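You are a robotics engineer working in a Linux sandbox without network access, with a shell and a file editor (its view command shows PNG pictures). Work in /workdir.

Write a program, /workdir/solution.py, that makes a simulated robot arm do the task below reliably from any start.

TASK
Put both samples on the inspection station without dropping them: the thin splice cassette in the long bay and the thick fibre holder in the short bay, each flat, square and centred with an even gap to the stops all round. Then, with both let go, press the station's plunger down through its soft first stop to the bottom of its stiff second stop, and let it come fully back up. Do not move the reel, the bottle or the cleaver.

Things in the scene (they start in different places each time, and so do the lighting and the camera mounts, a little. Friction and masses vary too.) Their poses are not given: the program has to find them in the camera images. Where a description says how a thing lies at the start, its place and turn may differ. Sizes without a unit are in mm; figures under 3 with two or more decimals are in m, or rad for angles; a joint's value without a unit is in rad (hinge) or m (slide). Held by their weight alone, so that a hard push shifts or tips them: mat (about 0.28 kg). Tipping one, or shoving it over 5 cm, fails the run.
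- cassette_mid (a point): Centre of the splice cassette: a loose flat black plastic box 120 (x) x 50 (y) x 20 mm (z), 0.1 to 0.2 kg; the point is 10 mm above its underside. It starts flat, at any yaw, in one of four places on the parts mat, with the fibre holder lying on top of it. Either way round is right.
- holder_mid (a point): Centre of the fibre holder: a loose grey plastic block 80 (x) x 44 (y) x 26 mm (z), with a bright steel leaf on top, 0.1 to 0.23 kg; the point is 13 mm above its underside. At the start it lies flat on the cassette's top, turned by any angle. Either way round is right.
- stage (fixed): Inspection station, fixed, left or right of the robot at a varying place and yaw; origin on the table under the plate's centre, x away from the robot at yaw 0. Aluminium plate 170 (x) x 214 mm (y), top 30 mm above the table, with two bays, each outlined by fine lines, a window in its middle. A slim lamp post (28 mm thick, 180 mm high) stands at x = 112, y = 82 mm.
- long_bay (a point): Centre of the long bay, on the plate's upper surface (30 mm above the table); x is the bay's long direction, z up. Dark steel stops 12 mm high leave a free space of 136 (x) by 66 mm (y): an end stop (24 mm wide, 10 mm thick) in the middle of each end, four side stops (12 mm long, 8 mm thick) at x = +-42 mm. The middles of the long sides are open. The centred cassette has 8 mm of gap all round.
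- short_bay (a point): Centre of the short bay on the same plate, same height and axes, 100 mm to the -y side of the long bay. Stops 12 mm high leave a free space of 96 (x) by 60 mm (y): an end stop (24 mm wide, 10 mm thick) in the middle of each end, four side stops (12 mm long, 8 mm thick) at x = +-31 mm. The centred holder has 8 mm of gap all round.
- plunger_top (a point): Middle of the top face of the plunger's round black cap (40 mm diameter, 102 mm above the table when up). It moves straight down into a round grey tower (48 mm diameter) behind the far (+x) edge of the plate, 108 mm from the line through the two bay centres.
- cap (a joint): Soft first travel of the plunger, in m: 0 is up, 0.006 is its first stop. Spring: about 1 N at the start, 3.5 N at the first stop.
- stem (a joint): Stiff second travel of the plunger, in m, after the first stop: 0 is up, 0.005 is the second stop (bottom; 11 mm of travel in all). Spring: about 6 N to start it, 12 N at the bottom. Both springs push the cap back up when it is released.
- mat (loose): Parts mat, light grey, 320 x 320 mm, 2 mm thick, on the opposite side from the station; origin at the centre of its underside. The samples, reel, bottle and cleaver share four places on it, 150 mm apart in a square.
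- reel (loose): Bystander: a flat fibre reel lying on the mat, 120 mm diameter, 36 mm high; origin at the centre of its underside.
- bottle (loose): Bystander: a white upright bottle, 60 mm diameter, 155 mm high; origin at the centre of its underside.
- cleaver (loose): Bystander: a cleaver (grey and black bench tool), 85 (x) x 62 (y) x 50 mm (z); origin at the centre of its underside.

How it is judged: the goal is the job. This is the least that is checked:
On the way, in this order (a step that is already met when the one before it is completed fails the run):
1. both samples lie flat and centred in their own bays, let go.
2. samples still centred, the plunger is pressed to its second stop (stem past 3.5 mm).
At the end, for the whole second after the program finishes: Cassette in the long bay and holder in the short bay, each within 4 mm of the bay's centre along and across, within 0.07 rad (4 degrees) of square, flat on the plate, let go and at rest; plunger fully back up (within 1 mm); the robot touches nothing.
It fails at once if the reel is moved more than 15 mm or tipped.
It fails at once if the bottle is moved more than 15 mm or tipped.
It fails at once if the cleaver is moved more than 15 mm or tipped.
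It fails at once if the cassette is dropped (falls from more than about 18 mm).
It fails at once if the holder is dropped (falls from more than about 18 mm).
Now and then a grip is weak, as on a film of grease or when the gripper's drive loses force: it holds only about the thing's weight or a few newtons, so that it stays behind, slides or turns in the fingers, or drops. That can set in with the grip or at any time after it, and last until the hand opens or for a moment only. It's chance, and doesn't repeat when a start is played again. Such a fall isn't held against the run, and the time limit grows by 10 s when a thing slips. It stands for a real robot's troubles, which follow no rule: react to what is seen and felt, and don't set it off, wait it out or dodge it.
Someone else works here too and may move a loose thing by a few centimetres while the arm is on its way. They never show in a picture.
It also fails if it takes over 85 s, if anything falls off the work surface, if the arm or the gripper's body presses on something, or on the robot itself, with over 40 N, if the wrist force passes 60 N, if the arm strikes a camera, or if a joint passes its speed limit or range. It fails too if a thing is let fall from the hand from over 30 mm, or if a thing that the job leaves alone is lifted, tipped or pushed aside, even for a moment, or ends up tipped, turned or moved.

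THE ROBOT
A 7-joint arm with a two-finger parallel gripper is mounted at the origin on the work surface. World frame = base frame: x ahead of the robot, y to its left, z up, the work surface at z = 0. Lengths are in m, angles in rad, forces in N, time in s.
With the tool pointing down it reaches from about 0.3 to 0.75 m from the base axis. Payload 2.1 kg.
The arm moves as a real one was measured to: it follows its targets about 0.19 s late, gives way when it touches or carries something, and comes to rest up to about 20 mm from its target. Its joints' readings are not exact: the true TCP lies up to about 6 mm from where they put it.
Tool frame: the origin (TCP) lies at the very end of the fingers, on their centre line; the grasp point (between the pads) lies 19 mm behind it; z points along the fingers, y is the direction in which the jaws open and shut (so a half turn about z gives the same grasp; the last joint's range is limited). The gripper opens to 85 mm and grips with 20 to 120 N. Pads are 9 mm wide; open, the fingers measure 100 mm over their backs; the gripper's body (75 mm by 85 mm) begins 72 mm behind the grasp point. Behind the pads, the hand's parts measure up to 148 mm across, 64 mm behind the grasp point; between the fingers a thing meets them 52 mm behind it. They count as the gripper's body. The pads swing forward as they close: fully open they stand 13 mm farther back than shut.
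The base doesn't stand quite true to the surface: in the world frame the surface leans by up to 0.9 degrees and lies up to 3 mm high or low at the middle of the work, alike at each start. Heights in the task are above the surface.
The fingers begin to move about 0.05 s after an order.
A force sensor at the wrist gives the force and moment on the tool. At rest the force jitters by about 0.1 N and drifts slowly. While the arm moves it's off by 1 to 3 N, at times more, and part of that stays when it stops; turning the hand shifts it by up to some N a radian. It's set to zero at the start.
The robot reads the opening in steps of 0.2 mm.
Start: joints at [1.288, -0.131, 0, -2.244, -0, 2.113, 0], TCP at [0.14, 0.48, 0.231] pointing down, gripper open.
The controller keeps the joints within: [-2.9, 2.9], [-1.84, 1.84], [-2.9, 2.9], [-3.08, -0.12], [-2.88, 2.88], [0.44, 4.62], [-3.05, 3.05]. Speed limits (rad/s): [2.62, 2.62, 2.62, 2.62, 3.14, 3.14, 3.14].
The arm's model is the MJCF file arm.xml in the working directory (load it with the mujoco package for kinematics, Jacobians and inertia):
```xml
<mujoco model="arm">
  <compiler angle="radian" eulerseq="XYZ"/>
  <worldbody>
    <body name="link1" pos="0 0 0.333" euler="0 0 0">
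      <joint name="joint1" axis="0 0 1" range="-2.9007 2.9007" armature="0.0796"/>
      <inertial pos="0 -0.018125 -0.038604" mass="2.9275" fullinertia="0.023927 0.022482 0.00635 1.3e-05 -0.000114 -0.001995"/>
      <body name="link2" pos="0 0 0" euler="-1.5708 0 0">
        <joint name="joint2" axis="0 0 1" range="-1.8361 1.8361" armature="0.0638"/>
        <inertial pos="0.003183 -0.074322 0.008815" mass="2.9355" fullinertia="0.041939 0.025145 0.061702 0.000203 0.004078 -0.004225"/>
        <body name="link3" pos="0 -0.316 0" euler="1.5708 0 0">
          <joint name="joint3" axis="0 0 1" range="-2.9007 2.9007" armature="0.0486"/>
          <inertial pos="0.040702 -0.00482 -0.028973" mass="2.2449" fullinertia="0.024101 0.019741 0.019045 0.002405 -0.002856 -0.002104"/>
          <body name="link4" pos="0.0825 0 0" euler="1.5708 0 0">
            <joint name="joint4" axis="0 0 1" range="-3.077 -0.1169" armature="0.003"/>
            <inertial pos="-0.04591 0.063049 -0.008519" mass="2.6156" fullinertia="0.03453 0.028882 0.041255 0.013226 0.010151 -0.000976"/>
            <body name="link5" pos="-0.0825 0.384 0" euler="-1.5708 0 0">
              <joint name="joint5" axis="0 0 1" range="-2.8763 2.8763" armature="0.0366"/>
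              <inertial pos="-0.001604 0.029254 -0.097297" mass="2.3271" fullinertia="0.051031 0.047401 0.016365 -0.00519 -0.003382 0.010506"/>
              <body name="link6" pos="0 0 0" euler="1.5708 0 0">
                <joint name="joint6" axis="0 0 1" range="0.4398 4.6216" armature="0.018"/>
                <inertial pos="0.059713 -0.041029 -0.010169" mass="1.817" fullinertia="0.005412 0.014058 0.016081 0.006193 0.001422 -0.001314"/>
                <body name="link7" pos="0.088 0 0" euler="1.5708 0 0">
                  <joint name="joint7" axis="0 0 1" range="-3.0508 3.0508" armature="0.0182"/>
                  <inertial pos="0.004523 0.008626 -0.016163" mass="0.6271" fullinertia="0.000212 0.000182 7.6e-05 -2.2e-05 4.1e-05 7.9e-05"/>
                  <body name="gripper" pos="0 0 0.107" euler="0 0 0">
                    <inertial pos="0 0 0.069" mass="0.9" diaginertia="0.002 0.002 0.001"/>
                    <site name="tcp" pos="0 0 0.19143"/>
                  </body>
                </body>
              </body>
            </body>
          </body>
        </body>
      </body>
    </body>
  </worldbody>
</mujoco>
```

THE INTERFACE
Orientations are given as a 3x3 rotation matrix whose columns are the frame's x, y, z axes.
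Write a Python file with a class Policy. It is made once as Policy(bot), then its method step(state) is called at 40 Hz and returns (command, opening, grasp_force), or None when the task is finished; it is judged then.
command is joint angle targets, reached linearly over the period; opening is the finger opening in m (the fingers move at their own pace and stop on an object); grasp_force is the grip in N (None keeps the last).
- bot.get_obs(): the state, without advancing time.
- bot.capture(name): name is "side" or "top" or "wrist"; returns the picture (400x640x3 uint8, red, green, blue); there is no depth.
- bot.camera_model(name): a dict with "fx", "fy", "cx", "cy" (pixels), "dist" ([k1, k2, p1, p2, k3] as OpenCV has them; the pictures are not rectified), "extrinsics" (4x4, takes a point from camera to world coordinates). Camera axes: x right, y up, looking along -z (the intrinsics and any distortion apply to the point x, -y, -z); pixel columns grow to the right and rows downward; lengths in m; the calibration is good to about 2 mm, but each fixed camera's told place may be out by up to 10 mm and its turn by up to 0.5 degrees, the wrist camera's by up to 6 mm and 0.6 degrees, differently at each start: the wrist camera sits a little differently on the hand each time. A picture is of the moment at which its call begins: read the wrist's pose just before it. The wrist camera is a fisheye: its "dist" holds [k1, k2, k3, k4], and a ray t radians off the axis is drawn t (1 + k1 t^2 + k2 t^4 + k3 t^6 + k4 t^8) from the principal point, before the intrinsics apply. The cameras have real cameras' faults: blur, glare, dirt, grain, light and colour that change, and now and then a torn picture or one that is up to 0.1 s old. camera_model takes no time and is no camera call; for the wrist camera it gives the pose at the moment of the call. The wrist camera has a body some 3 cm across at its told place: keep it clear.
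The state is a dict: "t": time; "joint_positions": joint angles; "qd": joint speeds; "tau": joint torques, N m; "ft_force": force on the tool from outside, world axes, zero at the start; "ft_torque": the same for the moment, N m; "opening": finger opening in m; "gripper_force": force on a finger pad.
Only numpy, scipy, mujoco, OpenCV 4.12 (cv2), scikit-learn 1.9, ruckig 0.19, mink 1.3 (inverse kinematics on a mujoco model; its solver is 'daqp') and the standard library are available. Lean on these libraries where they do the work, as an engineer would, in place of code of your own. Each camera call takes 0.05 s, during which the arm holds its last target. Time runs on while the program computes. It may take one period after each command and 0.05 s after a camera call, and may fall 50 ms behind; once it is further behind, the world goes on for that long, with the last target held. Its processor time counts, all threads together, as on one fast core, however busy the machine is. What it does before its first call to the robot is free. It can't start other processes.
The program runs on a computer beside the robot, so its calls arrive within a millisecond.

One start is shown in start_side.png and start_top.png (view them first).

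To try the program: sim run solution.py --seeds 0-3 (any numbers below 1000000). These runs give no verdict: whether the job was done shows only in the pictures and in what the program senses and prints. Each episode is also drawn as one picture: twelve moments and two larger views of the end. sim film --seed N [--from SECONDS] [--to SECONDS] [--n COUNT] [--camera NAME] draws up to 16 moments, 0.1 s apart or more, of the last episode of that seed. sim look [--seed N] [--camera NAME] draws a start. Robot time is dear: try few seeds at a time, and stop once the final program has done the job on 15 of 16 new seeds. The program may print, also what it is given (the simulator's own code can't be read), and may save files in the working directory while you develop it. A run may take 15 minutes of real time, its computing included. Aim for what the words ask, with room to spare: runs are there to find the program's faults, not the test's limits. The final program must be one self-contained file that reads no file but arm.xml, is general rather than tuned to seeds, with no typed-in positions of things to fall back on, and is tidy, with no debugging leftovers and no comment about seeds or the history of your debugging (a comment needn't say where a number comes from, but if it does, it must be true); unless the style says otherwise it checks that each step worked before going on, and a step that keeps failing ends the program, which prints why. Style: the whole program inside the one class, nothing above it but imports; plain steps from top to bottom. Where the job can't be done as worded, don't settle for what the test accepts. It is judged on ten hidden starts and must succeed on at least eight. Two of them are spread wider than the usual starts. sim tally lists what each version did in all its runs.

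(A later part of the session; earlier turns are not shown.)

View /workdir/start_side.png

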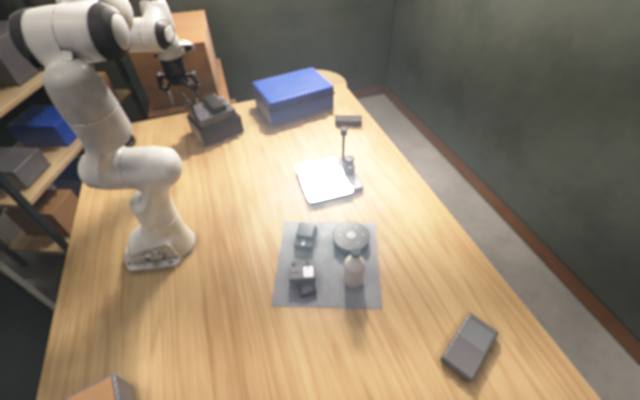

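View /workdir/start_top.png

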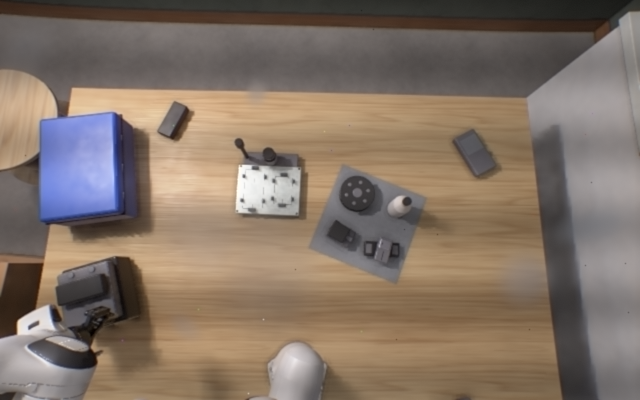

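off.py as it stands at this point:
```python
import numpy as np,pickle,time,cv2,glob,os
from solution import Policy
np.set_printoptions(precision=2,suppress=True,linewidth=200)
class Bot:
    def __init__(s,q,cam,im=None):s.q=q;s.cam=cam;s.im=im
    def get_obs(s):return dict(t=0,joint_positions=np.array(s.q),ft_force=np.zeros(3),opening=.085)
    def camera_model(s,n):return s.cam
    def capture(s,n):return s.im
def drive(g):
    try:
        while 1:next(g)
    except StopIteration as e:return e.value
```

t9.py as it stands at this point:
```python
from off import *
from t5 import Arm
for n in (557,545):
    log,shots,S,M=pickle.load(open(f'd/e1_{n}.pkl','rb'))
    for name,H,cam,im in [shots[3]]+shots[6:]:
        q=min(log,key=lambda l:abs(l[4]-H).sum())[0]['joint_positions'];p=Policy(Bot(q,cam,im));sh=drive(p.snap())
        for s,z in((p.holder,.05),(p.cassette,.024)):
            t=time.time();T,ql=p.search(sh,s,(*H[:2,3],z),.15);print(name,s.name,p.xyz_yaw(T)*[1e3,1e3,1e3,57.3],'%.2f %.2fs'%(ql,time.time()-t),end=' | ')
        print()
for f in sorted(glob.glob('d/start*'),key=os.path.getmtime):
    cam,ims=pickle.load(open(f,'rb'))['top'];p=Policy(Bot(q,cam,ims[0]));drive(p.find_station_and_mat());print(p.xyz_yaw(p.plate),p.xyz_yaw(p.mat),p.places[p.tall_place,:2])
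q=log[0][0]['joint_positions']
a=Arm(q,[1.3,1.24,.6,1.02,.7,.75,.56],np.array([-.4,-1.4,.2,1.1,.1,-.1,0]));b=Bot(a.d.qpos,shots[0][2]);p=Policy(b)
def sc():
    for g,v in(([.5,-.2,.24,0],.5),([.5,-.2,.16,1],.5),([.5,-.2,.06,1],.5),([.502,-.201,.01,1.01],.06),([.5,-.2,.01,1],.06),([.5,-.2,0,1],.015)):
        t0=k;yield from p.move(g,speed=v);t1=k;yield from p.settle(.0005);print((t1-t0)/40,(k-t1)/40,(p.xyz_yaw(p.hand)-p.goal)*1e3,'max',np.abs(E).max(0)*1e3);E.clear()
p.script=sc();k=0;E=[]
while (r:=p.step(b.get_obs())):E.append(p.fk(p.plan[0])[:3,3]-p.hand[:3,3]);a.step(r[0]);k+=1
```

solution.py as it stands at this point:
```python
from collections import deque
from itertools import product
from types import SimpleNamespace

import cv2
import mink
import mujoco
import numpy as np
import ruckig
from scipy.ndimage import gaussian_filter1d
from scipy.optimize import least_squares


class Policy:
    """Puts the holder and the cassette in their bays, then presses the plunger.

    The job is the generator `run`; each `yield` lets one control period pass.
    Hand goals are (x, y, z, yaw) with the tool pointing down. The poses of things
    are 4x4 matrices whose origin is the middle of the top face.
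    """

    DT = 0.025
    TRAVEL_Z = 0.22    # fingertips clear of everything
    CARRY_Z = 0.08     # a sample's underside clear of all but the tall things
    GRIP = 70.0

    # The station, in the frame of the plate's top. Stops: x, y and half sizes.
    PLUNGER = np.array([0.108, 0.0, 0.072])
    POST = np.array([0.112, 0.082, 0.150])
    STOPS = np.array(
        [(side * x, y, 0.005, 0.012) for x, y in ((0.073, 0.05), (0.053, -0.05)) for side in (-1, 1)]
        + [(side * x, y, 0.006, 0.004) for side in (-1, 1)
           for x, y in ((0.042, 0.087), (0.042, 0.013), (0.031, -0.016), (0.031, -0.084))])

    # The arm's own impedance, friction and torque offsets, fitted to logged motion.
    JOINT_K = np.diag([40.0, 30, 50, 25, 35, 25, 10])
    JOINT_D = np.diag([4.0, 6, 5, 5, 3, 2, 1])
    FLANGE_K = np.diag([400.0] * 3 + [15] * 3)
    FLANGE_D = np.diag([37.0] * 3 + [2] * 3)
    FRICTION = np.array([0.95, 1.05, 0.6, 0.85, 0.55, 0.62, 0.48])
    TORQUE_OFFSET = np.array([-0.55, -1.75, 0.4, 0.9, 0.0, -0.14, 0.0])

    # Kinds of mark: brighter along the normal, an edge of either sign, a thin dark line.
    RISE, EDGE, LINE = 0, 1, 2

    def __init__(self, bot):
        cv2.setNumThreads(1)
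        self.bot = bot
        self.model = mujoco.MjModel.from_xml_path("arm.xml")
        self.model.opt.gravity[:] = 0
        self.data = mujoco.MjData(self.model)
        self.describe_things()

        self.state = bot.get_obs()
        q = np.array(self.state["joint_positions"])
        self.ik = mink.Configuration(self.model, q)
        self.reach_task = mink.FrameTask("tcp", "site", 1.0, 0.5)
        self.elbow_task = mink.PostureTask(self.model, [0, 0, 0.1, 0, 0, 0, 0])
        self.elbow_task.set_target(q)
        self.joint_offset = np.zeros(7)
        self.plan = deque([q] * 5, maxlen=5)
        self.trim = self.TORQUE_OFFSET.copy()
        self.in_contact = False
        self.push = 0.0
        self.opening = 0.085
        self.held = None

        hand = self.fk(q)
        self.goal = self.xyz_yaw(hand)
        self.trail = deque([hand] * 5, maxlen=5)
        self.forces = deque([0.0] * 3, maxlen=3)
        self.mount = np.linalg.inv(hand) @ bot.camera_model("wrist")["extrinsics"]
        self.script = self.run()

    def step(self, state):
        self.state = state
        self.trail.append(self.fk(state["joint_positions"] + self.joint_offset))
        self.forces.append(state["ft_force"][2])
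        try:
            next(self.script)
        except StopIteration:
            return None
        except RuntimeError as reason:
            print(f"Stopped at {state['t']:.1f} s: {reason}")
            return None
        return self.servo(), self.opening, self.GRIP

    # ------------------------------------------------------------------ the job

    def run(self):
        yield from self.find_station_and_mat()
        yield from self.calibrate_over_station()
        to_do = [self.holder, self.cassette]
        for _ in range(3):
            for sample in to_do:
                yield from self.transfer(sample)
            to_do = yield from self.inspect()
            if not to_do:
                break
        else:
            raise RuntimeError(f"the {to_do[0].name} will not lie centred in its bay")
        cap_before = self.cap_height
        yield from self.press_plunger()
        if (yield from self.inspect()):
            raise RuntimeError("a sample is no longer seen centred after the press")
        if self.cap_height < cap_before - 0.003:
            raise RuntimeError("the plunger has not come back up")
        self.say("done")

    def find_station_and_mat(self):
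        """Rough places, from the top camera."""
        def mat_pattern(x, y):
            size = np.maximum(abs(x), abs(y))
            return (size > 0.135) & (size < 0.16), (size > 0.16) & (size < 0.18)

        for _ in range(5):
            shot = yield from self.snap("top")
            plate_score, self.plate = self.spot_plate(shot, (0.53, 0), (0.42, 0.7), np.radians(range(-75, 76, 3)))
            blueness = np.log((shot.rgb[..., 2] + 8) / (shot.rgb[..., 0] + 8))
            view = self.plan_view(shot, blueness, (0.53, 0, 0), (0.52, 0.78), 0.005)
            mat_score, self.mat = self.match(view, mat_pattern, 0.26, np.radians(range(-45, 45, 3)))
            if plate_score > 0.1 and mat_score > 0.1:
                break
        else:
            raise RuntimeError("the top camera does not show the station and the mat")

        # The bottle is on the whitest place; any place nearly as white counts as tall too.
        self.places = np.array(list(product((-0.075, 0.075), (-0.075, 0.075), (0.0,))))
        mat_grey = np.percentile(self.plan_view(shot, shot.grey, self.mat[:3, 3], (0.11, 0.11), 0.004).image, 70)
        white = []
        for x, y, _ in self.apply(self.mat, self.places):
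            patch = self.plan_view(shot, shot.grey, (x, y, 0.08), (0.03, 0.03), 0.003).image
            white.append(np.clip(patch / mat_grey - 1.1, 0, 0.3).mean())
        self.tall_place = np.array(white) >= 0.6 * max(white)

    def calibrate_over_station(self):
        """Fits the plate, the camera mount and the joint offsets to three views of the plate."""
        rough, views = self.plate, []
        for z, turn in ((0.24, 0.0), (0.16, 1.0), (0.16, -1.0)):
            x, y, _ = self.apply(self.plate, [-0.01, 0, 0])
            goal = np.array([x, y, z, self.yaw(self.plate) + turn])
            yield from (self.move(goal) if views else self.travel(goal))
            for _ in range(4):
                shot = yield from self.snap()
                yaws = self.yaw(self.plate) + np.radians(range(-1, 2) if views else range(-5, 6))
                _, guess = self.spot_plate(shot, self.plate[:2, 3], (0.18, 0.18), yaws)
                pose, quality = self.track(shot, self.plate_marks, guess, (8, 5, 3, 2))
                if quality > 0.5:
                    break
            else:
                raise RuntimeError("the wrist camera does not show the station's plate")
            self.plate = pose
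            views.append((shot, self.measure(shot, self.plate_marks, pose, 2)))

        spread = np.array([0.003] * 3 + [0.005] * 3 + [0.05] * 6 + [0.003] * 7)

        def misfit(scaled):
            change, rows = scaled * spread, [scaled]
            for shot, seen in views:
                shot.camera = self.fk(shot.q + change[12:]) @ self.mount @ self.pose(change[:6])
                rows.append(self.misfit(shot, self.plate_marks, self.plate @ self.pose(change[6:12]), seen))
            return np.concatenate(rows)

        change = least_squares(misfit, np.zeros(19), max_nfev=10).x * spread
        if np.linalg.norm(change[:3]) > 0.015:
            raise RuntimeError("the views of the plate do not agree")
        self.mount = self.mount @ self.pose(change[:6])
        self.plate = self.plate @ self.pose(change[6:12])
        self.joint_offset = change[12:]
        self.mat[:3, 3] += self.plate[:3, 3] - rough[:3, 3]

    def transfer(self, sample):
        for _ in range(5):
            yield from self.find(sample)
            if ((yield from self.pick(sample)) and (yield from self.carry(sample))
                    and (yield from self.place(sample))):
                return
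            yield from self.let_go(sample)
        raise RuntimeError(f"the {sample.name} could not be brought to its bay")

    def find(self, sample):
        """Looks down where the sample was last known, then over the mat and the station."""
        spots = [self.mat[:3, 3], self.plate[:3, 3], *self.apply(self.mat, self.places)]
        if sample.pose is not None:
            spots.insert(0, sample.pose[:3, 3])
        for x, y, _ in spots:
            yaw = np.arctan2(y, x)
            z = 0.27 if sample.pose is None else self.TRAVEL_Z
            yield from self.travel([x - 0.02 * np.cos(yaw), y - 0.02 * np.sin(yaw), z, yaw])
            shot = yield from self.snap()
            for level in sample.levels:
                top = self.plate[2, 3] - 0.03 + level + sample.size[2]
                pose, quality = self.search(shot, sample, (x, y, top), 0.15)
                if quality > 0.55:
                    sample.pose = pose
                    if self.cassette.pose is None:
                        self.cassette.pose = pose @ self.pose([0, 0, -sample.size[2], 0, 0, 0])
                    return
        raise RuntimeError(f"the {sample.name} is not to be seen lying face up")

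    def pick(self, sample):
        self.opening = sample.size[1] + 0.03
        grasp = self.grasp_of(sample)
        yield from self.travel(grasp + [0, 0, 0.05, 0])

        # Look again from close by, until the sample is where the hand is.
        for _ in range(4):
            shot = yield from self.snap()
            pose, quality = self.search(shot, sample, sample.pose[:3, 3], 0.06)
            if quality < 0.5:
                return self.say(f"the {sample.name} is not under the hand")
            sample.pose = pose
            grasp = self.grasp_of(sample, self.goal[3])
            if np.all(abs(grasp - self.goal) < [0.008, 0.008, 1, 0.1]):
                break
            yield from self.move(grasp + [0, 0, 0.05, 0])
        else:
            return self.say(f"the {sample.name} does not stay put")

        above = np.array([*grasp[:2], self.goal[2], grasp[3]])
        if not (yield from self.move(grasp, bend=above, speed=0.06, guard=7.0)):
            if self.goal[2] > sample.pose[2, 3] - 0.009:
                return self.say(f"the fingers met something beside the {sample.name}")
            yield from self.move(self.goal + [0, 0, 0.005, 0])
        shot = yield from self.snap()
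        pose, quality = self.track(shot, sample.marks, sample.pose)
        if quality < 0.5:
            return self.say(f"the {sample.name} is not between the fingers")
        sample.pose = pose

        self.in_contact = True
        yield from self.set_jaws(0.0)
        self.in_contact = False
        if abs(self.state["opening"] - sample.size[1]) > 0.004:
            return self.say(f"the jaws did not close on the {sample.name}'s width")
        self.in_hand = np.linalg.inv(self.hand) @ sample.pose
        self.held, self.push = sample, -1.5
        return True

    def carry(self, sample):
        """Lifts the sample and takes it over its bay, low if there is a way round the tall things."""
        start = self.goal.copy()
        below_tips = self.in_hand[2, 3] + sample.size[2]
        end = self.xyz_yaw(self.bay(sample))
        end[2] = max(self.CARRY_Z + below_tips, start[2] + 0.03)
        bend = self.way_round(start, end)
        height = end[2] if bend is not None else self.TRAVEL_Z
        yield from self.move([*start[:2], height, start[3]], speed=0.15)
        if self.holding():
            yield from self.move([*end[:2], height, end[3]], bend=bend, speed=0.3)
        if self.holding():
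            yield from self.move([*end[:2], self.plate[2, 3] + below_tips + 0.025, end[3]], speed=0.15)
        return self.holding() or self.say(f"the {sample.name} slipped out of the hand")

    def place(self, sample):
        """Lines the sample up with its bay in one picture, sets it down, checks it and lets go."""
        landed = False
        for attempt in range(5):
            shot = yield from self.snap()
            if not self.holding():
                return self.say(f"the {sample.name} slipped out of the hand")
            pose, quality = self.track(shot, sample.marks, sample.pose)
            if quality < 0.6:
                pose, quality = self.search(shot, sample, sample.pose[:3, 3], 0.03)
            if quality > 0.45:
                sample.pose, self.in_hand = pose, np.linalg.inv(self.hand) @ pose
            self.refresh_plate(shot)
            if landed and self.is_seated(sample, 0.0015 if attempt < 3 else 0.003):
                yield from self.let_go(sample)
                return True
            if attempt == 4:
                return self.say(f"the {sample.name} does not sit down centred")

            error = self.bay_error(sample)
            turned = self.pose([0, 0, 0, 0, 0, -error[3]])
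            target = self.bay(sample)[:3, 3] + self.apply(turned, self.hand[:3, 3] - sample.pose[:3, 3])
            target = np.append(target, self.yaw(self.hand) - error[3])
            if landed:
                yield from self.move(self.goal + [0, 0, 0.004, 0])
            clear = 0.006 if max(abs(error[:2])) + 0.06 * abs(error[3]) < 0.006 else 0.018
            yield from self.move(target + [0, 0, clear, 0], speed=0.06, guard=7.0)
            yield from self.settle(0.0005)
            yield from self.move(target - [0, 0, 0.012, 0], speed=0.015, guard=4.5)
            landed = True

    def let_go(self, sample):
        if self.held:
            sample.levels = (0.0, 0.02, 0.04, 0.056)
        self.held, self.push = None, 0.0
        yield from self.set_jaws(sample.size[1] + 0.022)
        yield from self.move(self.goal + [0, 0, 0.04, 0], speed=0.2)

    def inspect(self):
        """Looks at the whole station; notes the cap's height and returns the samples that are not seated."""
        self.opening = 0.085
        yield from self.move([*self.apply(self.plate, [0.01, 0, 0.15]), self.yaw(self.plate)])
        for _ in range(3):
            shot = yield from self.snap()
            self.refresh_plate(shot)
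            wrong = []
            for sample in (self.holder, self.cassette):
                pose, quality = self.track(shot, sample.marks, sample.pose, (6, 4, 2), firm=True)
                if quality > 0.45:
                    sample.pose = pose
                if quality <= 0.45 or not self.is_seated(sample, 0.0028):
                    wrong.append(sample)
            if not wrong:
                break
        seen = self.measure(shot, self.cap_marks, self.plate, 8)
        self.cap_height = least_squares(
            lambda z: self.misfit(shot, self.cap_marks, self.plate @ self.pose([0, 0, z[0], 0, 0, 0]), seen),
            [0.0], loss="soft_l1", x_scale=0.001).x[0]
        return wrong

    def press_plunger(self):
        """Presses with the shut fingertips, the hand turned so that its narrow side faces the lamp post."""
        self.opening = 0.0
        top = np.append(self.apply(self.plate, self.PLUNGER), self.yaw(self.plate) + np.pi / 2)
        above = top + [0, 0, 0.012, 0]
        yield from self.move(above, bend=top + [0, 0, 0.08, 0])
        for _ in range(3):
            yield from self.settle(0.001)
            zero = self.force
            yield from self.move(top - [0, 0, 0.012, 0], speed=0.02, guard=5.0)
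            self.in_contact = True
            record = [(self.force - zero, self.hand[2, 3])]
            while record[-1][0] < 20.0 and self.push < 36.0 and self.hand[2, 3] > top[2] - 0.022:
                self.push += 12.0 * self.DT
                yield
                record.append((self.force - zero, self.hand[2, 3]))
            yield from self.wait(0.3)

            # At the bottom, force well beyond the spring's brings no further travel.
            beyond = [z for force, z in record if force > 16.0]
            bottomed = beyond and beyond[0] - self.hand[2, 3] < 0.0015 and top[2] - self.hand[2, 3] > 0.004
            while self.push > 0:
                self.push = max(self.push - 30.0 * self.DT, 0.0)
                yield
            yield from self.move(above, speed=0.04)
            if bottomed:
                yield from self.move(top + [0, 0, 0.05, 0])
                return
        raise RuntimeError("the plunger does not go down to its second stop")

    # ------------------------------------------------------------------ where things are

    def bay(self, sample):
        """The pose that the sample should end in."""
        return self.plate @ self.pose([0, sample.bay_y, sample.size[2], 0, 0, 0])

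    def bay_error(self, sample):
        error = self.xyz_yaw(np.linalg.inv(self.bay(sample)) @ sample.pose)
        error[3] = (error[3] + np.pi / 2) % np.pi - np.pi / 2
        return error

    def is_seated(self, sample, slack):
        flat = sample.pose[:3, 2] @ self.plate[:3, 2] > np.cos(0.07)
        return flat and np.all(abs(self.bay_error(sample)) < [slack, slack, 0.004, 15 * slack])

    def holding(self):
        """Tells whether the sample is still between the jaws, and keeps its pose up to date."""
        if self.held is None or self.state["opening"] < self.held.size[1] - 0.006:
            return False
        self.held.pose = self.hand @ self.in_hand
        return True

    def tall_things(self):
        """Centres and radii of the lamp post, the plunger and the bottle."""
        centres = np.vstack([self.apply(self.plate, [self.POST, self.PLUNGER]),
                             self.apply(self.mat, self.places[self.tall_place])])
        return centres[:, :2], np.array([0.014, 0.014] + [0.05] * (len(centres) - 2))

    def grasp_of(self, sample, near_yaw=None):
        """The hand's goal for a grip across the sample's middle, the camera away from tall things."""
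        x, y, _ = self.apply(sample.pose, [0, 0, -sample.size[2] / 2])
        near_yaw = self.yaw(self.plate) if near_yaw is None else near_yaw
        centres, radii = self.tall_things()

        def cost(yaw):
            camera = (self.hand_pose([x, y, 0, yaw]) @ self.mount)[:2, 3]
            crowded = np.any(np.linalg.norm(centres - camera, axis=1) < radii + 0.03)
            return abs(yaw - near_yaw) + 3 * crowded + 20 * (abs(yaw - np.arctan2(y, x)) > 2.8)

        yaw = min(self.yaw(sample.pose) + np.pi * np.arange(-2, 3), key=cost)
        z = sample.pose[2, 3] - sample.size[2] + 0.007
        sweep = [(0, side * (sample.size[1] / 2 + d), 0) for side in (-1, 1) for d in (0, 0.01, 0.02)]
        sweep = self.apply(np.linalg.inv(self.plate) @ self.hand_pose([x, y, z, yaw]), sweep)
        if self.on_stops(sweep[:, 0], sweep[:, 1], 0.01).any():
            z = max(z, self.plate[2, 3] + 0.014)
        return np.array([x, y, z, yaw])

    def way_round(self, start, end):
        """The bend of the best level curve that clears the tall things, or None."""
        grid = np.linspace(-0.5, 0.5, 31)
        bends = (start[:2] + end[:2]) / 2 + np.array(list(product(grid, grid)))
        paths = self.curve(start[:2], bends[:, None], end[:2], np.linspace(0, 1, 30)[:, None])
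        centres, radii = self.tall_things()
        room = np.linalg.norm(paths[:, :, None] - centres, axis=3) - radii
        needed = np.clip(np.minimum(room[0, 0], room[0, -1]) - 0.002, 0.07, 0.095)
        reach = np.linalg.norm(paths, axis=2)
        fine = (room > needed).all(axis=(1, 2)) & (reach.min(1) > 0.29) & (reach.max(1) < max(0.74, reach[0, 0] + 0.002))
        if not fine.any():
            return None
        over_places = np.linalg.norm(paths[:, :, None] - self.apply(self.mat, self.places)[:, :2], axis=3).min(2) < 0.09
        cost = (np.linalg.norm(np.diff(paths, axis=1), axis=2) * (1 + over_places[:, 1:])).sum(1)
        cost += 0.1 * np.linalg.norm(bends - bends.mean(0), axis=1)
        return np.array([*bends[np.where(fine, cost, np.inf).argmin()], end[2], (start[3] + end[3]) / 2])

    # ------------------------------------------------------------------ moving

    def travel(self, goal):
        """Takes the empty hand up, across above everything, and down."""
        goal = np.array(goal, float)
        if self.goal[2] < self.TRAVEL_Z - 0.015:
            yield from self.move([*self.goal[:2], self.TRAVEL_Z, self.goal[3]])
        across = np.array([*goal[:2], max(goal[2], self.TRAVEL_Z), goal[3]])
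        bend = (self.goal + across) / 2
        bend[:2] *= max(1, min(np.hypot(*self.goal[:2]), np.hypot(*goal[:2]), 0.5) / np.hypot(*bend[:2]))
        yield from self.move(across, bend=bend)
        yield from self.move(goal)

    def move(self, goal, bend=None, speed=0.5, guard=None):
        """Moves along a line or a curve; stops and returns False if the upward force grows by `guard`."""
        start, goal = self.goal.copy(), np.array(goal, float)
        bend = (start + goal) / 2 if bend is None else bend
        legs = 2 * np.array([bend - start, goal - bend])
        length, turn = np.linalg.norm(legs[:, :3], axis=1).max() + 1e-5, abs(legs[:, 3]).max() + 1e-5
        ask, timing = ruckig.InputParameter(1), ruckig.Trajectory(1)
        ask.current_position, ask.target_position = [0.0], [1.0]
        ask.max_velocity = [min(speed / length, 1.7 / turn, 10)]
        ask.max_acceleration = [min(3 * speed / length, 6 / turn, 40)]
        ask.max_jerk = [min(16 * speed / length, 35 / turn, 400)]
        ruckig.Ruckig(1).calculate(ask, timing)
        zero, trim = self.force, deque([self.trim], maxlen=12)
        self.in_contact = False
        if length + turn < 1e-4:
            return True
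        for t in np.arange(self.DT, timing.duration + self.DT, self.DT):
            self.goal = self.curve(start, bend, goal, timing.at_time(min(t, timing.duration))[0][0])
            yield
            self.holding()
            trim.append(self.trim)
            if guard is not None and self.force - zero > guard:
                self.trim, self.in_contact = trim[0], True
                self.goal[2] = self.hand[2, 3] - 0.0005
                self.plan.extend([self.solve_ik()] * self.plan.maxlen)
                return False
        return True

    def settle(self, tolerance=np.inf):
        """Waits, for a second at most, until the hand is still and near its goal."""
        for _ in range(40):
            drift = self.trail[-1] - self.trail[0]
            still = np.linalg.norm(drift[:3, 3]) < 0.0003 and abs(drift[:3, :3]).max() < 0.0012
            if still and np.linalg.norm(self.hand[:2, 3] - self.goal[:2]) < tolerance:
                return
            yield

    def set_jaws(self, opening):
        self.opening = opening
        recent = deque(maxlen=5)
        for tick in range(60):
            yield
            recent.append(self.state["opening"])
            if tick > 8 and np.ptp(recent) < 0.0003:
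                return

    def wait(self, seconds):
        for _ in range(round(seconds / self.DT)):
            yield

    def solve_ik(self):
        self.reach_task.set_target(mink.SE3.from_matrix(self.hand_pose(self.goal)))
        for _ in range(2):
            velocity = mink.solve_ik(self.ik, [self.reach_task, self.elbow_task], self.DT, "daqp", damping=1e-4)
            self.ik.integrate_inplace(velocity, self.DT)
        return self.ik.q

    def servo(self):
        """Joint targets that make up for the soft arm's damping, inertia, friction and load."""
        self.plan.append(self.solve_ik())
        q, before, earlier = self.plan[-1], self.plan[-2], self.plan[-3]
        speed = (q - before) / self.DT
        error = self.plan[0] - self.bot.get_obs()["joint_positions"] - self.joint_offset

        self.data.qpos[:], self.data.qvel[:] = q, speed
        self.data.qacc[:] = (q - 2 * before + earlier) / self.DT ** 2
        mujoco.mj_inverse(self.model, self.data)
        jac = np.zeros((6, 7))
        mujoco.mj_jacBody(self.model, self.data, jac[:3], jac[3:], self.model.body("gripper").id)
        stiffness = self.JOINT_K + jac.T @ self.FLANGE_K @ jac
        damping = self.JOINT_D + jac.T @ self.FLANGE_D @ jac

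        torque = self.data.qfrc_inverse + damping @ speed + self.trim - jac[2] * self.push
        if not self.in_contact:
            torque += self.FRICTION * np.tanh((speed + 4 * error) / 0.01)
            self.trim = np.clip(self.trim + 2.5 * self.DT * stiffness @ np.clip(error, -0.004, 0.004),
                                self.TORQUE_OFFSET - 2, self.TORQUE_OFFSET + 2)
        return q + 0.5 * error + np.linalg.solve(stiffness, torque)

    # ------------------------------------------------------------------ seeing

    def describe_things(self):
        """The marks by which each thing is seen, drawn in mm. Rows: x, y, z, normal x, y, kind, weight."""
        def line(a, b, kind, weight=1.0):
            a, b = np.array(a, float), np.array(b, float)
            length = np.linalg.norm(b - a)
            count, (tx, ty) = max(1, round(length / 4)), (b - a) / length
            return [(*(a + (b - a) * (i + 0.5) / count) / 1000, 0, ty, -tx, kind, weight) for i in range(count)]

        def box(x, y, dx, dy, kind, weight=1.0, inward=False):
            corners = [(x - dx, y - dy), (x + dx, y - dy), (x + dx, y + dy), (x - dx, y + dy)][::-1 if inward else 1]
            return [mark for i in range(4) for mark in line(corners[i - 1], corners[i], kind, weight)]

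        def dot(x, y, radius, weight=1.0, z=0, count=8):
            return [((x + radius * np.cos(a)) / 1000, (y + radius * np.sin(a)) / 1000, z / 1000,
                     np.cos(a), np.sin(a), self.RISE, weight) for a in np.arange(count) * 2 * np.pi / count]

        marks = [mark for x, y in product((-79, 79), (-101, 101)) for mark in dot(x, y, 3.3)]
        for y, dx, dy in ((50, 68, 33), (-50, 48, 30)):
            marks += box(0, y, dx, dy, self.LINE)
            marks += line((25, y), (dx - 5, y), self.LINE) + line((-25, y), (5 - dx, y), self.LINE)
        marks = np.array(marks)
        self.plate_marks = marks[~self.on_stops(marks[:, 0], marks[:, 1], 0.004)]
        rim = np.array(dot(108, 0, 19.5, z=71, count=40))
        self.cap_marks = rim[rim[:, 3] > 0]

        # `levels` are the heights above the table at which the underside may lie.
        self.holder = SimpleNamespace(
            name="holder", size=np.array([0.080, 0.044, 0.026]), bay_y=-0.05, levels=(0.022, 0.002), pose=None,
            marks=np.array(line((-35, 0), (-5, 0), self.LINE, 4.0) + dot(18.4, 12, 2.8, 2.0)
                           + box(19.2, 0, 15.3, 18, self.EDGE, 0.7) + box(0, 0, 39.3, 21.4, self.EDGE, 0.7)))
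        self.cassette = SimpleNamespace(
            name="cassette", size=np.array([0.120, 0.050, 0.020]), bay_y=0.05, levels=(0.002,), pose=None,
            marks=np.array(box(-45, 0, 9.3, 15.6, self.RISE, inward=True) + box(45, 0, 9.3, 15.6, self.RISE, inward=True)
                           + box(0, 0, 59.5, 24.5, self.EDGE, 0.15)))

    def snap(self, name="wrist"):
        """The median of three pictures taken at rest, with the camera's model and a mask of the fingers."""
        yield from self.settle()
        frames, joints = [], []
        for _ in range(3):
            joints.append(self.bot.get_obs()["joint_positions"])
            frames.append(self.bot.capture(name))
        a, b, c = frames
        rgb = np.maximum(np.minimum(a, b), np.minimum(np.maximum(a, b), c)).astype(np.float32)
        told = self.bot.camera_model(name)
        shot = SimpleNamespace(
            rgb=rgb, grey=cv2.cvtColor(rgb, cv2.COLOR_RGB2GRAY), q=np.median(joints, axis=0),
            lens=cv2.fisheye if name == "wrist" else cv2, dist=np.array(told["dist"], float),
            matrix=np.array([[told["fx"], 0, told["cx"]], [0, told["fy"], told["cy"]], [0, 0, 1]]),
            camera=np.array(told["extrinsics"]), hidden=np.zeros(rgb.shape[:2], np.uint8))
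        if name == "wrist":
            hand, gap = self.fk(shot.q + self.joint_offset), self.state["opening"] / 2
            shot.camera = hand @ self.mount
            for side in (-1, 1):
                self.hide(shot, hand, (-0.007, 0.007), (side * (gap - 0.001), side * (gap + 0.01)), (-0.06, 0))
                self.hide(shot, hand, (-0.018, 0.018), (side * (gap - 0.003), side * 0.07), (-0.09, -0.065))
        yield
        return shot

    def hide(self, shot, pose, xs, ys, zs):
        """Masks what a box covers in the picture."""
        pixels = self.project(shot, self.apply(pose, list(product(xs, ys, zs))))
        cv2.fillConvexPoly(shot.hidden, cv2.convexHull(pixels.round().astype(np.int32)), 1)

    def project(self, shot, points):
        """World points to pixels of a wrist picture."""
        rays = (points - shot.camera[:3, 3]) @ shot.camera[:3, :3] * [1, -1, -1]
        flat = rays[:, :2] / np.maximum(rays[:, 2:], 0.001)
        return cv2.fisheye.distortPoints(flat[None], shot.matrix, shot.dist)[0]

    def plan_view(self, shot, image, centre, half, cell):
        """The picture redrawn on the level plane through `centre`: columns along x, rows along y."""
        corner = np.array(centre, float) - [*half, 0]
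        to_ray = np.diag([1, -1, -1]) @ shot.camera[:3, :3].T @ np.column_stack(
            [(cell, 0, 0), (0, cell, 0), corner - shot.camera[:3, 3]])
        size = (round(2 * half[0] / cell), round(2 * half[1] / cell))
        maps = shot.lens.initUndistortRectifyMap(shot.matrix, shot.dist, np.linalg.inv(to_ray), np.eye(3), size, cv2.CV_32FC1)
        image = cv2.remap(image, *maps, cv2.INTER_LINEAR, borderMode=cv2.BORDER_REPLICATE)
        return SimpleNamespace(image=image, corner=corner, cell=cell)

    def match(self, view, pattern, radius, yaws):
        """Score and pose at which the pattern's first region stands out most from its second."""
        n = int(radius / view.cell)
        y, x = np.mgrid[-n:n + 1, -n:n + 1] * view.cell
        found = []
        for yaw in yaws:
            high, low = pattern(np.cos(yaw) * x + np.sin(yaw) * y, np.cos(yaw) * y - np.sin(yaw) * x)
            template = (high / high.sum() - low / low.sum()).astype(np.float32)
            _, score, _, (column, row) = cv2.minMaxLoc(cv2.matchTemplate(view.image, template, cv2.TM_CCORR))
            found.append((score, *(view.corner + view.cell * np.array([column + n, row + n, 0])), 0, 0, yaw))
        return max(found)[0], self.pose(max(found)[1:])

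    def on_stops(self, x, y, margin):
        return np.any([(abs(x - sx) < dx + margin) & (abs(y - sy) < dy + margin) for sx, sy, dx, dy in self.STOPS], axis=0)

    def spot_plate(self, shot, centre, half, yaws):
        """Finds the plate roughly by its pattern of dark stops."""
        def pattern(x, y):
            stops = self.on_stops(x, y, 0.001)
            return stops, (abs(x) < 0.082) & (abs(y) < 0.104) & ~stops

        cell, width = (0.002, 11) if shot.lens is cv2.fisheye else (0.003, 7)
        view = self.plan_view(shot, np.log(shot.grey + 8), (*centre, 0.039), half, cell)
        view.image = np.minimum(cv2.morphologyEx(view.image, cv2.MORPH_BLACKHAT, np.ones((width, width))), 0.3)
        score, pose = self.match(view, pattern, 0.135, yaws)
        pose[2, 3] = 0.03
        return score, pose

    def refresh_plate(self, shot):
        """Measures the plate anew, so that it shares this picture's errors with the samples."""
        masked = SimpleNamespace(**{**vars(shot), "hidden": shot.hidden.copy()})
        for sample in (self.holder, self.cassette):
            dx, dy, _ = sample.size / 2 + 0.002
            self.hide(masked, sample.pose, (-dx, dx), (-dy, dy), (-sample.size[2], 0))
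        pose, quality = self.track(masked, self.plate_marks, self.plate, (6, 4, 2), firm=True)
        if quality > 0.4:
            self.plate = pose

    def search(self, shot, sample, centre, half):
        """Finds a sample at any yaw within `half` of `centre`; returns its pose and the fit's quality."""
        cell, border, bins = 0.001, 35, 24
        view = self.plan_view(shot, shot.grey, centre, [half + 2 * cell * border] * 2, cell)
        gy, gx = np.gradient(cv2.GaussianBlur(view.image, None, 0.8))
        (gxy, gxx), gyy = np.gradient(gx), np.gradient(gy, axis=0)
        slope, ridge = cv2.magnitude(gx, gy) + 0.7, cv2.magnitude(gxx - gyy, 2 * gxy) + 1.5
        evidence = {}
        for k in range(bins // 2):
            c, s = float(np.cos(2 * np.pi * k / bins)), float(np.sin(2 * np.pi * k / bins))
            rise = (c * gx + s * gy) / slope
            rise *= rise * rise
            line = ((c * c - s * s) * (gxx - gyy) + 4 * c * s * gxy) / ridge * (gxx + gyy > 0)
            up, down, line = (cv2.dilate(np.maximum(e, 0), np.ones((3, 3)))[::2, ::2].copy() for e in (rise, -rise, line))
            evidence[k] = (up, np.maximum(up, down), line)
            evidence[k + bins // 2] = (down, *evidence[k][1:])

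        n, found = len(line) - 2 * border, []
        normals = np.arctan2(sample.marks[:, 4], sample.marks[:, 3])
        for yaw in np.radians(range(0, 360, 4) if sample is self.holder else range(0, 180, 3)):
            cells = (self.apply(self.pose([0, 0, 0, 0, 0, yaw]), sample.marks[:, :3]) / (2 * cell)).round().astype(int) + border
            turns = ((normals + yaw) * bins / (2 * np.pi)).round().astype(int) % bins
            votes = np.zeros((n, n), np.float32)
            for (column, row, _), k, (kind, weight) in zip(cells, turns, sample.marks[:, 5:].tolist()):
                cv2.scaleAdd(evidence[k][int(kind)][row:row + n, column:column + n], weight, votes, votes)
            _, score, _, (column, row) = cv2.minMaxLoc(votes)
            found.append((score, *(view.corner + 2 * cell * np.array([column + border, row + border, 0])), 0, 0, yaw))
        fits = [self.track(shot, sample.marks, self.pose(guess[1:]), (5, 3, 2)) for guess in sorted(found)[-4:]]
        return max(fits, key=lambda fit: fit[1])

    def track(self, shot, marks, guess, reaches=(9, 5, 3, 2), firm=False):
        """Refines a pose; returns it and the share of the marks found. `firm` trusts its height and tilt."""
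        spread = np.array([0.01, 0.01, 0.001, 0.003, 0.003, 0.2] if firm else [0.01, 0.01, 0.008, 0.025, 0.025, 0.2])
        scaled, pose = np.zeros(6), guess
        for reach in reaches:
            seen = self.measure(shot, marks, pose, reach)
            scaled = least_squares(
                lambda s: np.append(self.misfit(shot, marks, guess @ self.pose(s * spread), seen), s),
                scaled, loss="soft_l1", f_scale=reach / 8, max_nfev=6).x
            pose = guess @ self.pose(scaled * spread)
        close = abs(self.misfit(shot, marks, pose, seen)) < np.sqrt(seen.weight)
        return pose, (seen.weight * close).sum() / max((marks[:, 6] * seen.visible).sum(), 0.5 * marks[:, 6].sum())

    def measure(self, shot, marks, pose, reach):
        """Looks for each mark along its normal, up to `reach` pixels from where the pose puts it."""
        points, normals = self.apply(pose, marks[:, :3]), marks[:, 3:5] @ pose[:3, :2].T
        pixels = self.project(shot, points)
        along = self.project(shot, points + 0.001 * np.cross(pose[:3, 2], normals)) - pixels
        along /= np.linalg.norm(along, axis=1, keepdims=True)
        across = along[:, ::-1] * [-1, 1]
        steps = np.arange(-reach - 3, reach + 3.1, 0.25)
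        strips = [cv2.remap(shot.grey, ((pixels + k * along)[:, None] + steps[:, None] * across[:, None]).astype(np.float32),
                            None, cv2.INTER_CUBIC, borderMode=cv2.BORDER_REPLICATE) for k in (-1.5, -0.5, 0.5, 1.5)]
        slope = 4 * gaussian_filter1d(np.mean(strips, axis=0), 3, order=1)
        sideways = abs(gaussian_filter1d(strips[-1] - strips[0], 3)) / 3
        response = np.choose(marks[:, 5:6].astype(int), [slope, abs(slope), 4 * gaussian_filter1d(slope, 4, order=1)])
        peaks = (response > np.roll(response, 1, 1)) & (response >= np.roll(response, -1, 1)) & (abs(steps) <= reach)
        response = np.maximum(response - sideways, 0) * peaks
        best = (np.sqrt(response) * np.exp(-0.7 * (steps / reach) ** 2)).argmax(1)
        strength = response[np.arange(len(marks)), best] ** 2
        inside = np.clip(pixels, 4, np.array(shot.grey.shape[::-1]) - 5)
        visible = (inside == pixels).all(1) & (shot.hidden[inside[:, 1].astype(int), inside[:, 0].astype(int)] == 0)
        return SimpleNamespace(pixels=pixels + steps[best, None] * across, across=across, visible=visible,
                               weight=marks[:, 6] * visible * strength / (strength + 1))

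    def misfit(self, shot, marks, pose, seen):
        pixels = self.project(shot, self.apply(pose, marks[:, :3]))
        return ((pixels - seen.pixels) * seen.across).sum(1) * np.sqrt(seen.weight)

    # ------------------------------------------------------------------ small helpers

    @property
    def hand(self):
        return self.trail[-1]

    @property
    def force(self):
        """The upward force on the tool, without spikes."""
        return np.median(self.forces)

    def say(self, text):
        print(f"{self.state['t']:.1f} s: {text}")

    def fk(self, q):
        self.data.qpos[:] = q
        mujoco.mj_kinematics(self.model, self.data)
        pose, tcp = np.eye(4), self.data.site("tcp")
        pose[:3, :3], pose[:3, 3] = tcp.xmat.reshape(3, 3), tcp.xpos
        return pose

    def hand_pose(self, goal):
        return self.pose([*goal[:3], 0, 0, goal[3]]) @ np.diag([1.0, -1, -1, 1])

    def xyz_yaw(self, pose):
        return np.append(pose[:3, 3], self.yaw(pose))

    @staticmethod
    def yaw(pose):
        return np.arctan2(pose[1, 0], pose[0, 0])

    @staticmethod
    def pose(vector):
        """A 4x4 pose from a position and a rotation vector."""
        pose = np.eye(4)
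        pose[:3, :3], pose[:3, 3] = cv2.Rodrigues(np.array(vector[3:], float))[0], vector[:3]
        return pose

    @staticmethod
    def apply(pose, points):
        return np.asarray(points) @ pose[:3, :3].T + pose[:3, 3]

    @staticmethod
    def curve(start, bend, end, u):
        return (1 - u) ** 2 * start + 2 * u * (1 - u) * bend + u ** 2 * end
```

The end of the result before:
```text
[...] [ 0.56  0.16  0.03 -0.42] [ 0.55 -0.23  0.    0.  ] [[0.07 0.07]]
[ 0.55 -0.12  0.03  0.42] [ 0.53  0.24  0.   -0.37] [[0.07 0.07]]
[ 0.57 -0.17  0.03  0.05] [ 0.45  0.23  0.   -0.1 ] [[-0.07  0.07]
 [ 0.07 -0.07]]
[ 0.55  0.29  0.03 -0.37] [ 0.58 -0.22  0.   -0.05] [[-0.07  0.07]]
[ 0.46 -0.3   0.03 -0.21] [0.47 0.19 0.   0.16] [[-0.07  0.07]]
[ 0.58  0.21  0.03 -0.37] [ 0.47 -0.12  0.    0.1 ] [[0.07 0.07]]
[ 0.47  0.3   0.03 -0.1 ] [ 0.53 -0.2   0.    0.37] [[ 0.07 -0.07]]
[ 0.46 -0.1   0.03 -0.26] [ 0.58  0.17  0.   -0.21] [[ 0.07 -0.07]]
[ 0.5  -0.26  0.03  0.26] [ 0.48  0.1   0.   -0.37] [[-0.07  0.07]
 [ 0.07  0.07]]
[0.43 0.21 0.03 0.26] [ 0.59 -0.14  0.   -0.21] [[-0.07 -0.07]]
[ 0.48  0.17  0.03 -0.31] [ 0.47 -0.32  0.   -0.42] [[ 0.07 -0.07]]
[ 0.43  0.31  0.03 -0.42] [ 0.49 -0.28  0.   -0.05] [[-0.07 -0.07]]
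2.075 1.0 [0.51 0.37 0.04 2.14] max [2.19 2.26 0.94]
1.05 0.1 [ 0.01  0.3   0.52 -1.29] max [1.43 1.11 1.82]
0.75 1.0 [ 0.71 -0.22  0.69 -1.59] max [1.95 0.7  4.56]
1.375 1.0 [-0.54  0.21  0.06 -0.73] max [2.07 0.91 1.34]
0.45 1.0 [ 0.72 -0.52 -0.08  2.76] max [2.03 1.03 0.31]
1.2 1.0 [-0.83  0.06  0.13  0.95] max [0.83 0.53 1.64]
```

```bash
cd /workdir; python - <<'E'
s=open('solution.py').read()
s=s.replace("self.in_contact","self.resting")
a=s.index("    def settle(");b=s.index("    def set_jaws")
s=s[:a]+'''    def settle(self, tolerance=0.003):
        """Lets the hand come near its goal, then leaves it to friction and waits until it is still."""
        for _ in range(30):
            arrived = abs(self.plan[-1] - self.plan[0]).max() < 0.001
            if self.resting or arrived and np.linalg.norm(self.hand[:2, 3] - self.goal[:2]) < tolerance:
                break
            yield
        self.resting = True
        for _ in range(30):
            drift = self.trail[-1] - self.trail[0]
            if np.linalg.norm(drift[:3, 3]) < 0.0003 and abs(drift[:3, :3]).max() < 0.0012:
                break
            yield

'''+s[b:]
s=s.replace('''        self.resting = True
        yield from self.set_jaws(0.0)
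        self.resting = False
''','''        yield from self.set_jaws(0.0)
''')
s=s.replace('''        close = abs(self.misfit(shot, marks, pose, seen)) < np.sqrt(seen.weight)
        return pose, (seen.weight * close).sum() / max((marks[:, 6] * seen.visible).sum(), 0.5 * marks[:, 6].sum())
''','''
        # Each kind of mark has to show at each end of the thing, hence a geometric mean.
        close = abs(self.misfit(shot, marks, pose, seen)) < np.sqrt(seen.weight)
        group = 2 * marks[:, 5].astype(int) + (marks[:, 0] > 0)
        found, expected = np.bincount(group, seen.weight * close), np.bincount(group, marks[:, 6] * seen.visible) + 1e-6
        share = np.exp(np.average(np.log(np.maximum(found / expected, 0.03)), weights=expected))
        return pose, share * min(1, 2.5 * expected.sum() / marks[:, 6].sum())
''')
s=s.replace("strength / (strength + 1))","strength / (strength + faint))").replace("        inside = np.clip(pixels","        faint = np.where(marks[:, 5] == self.EDGE, 0.5, 5.0)\n        inside = np.clip(pixels")
s=s.replace("torque += self.FRICTION * np.tanh((speed + 4 * error) / 0.01)","torque += self.FRICTION * np.clip(np.tanh(speed / 0.006) + 0.5 * np.tanh(error / 0.003), -1.1, 1.1)")
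open('solution.py','w').write(s)
E
cat > devtail.py <<'E'


import pickle, inspect, os
np.set_printoptions(precision=1, suppress=True, linewidth=200)
_P = Policy
class Policy(_P):
    def __init__(s, bot):
        s.L = []; s.SH = []; s.TR = []; s.depth = 0; s.TX = []
        super().__init__(bot)
    def where(s):
        g, n = s.script, []
        while g is not None and hasattr(g, 'gi_code'): n.append(g.gi_code.co_name); g = g.gi_yieldfrom
        return '/'.join(n[1:])
    def note(s, *a): s.TX.append('%.1f ' % s.state['t'] + ' '.join(map(str, a)))
    def say(s, t): s.note('SAY', t); super().say(t)
    def step(s, st):
        try: r = super().step(st)
        except Exception:
            import traceback; print(traceback.format_exc()); r = None
        s.L.append(dict(st, goal=s.goal.copy(), hand=s.hand, ref=s.plan[0], off=s.joint_offset, where=s.where(), push=s.push, trim=s.trim, cmd=r and r[0]))
        if r is None:
            k = len([f for f in os.listdir('d') if f.startswith('r_')])
            print('log', k, 'err', [s.bay_error(x) * [1e3, 1e3, 1e3, 57.3] for x in (s.holder, s.cassette) if x.pose is not None])
            pickle.dump(dict(L=s.L, SH=s.SH, TR=s.TR, TX=s.TX, mount=s.mount), open('d/r_%d.pkl' % k, 'wb'))
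        return r
    def snap(s, name='wrist'):
        sh = yield from super().snap(name)
        s.SH.append({**vars(sh), 'rgb': sh.rgb.astype('u1'), 'grey': None, 'lens': name, 't': s.state['t'], 'by': inspect.currentframe().f_back.f_code.co_name})
        return sh
    def rec(s, marks, r, how):
        n = 'holder' if marks is s.holder.marks else 'cassette' if marks is s.cassette.marks else 'plate'
        s.TR.append((len(s.SH) - 1, n, r[0].copy(), r[1]))
        s.note('#%d' % (len(s.SH) - 1), s.SH[-1]['by'], how, n, s.xyz_yaw(r[0]) * [1e3, 1e3, 1e3, 57.3], 'tilt', r[0][:2, 2] * 57.3, 'q %.2f' % r[1])
    def track(s, shot, marks, *a, **k):
        r = super().track(shot, marks, *a, **k)
        if not s.depth: s.rec(marks, r, 'track')
        return r
    def search(s, shot, sample, *a, **k):
        s.depth = 1; r = super().search(shot, sample, *a, **k); s.depth = 0
        s.rec(sample.marks, r, 'search'); return r
    def is_seated(s, x, slack):
        r = super().is_seated(x, slack); s.note('   seated', x.name, r, s.bay_error(x) * [1e3, 1e3, 1e3, 57.3]); return r
    def inspect(s):
        r = yield from super().inspect(); s.note('cap %.1f' % (s.cap_height * 1e3)); return r
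E
cat > show.py <<'E'
from off import *
import sys
from types import SimpleNamespace as NS
def load(k):return pickle.load(open(f'd/r_{k}.pkl','rb'))
def mk(s):
    s=NS(**s);s.rgb=s.rgb.astype('f4');s.grey=cv2.cvtColor(s.rgb,cv2.COLOR_RGB2GRAY);s.lens=cv2.fisheye if s.lens=='wrist' else cv2;return s
p=Policy(Bot([0,0,0,-2,0,2,0],dict(extrinsics=np.eye(4))))
if __name__=='__main__':
    D=load(sys.argv[1]);print('\n'.join(D['TX']));out=[]
    for i in map(int,sys.argv[2:]) if len(sys.argv)>2 else range(len(D['SH'])):
        s=D['SH'][i];im=s['rgb'][...,::-1].copy()
        for j,n,T,q in D['TR']:
            if j==i:
                for u in p.project(mk(s),p.apply(T,(p.plate_marks if n=='plate' else getattr(p,n).marks)[:,:3])):cv2.circle(im,tuple(u.round().astype(int)),1,(0,255,0) if q>.5 else (0,0,255),-1)
        cv2.drawContours(im,cv2.findContours(s['hidden'],0,1)[0],-1,(255,0,0));cv2.putText(im,'%d %s %.1f'%(i,s['by'],s['t']),(5,20),0,.6,(0,0,255),2);out.append(im)
    c=3 if len(out)<13 else 4
    while len(out)%c:out.append(im*0)
    cv2.imwrite('m.png',np.vstack([np.hstack(out[i:i+c]) for i in range(0,len(out),c)]))
E
echo 'cat solution.py devtail.py > dev.py; sim run dev.py --seeds $1' > go.sh; python t9.py | grep -v '^ *\[' && sh go.sh 1
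```

```text
st_c holder [586.03  42.76  47.54 142.31] 0.17 0.27s | st_c cassette [644.37  60.54  21.27  64.97] 0.31 0.22s | 
mat holder [ 488.53 -144.41   51.4    89.03] 0.73 0.28s | mat cassette [ 483.51 -160.61   13.74   61.84] 0.53 0.29s | 
p0 holder [ 607.13 -289.28   61.05 -161.03] 0.49 0.30s | p0 cassette [ 633.24 -320.97    8.3    19.31] 0.35 0.21s | 
p1 holder [ 491.73 -140.61   43.88   87.72] 0.82 0.22s | p1 cassette [ 484.35 -159.61   21.55   61.92] 0.33 0.21s | 
p2 holder [ 595.91 -162.52   48.99   47.44] 0.11 0.28s | p2 cassette [ 485.44 -160.13   15.8    58.64] 0.33 0.21s | 
p3 holder [ 481.12 -206.4    53.87   -8.21] 0.19 0.24s | p3 cassette [ 628.62 -308.63   23.75   17.22] 0.39 0.23s | 
st_c holder [ 627.89 -172.44   60.42  115.44] 0.54 0.27s | st_c cassette [524.96 -86.46  28.11  23.42] 0.44 0.27s | 
mat holder [646.86 260.28  48.    31.8 ] 0.86 0.31s | mat cassette [649.57 263.01  19.05 127.6 ] 0.67 0.26s | 
p0 holder [645.18 259.62  46.84  31.56] 0.91 0.25s | p0 cassette [646.2  262.04  20.27 127.63] 0.72 0.22s | 
p1 holder [ 621.32  240.64   44.42 -147.93] 0.20 0.25s | p1 cassette [593.64 338.72  24.08 124.34] 0.27 0.22s | 
p2 holder [543.16 311.44  60.17  31.97] 0.45 0.25s | p2 cassette [460.8  185.78  23.72  60.55] 0.37 0.23s | 
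p3 holder [641.32 258.83  54.34  32.63] 0.80 0.27s | p3 cassette [646.81 264.9   18.83 128.08] 0.82 0.22s | 
2.075 0.75 [-1.26  1.32  0.93  2.87] max [2.92 2.61 1.97]
1.05 0.75 [ 1.27 -0.2  -0.35 -4.76] max [3.05 1.32 1.5 ]
0.75 0.05 [ 0.02  0.09 -1.44 -2.59] max [1.38 0.78 3.6 ]
1.375 0.075 [-0.45  0.08 -0.29  0.53] max [1.82 0.57 1.9 ]
0.45 0.75 [ 0.84 -0.66 -0.52  5.4 ] max [1.16 0.76 0.52]
1.2 0.0 [-0.45 -0.17  0.02  2.42] max [0.84 0.66 2.04]
seed 1: ran (75.41 s, 1.21 s of it while the program computed)
  peaks (forces smoothed over 0.04 s; joint_speed as a share of its limit): {'wrist_N': 8.75, 'joint_speed': 0.57}
  printed:
    Stopped at 74.0 s: the cassette will not lie centred in its bay
    log 0 err [array([ 0.4, -1.7, -1.6, -0.7]), array([ 0.9,  0.2, -5.8,  0.1])]
seed 1 drawn, picture: /workdir/pics/film_15_1.png
1 run
```

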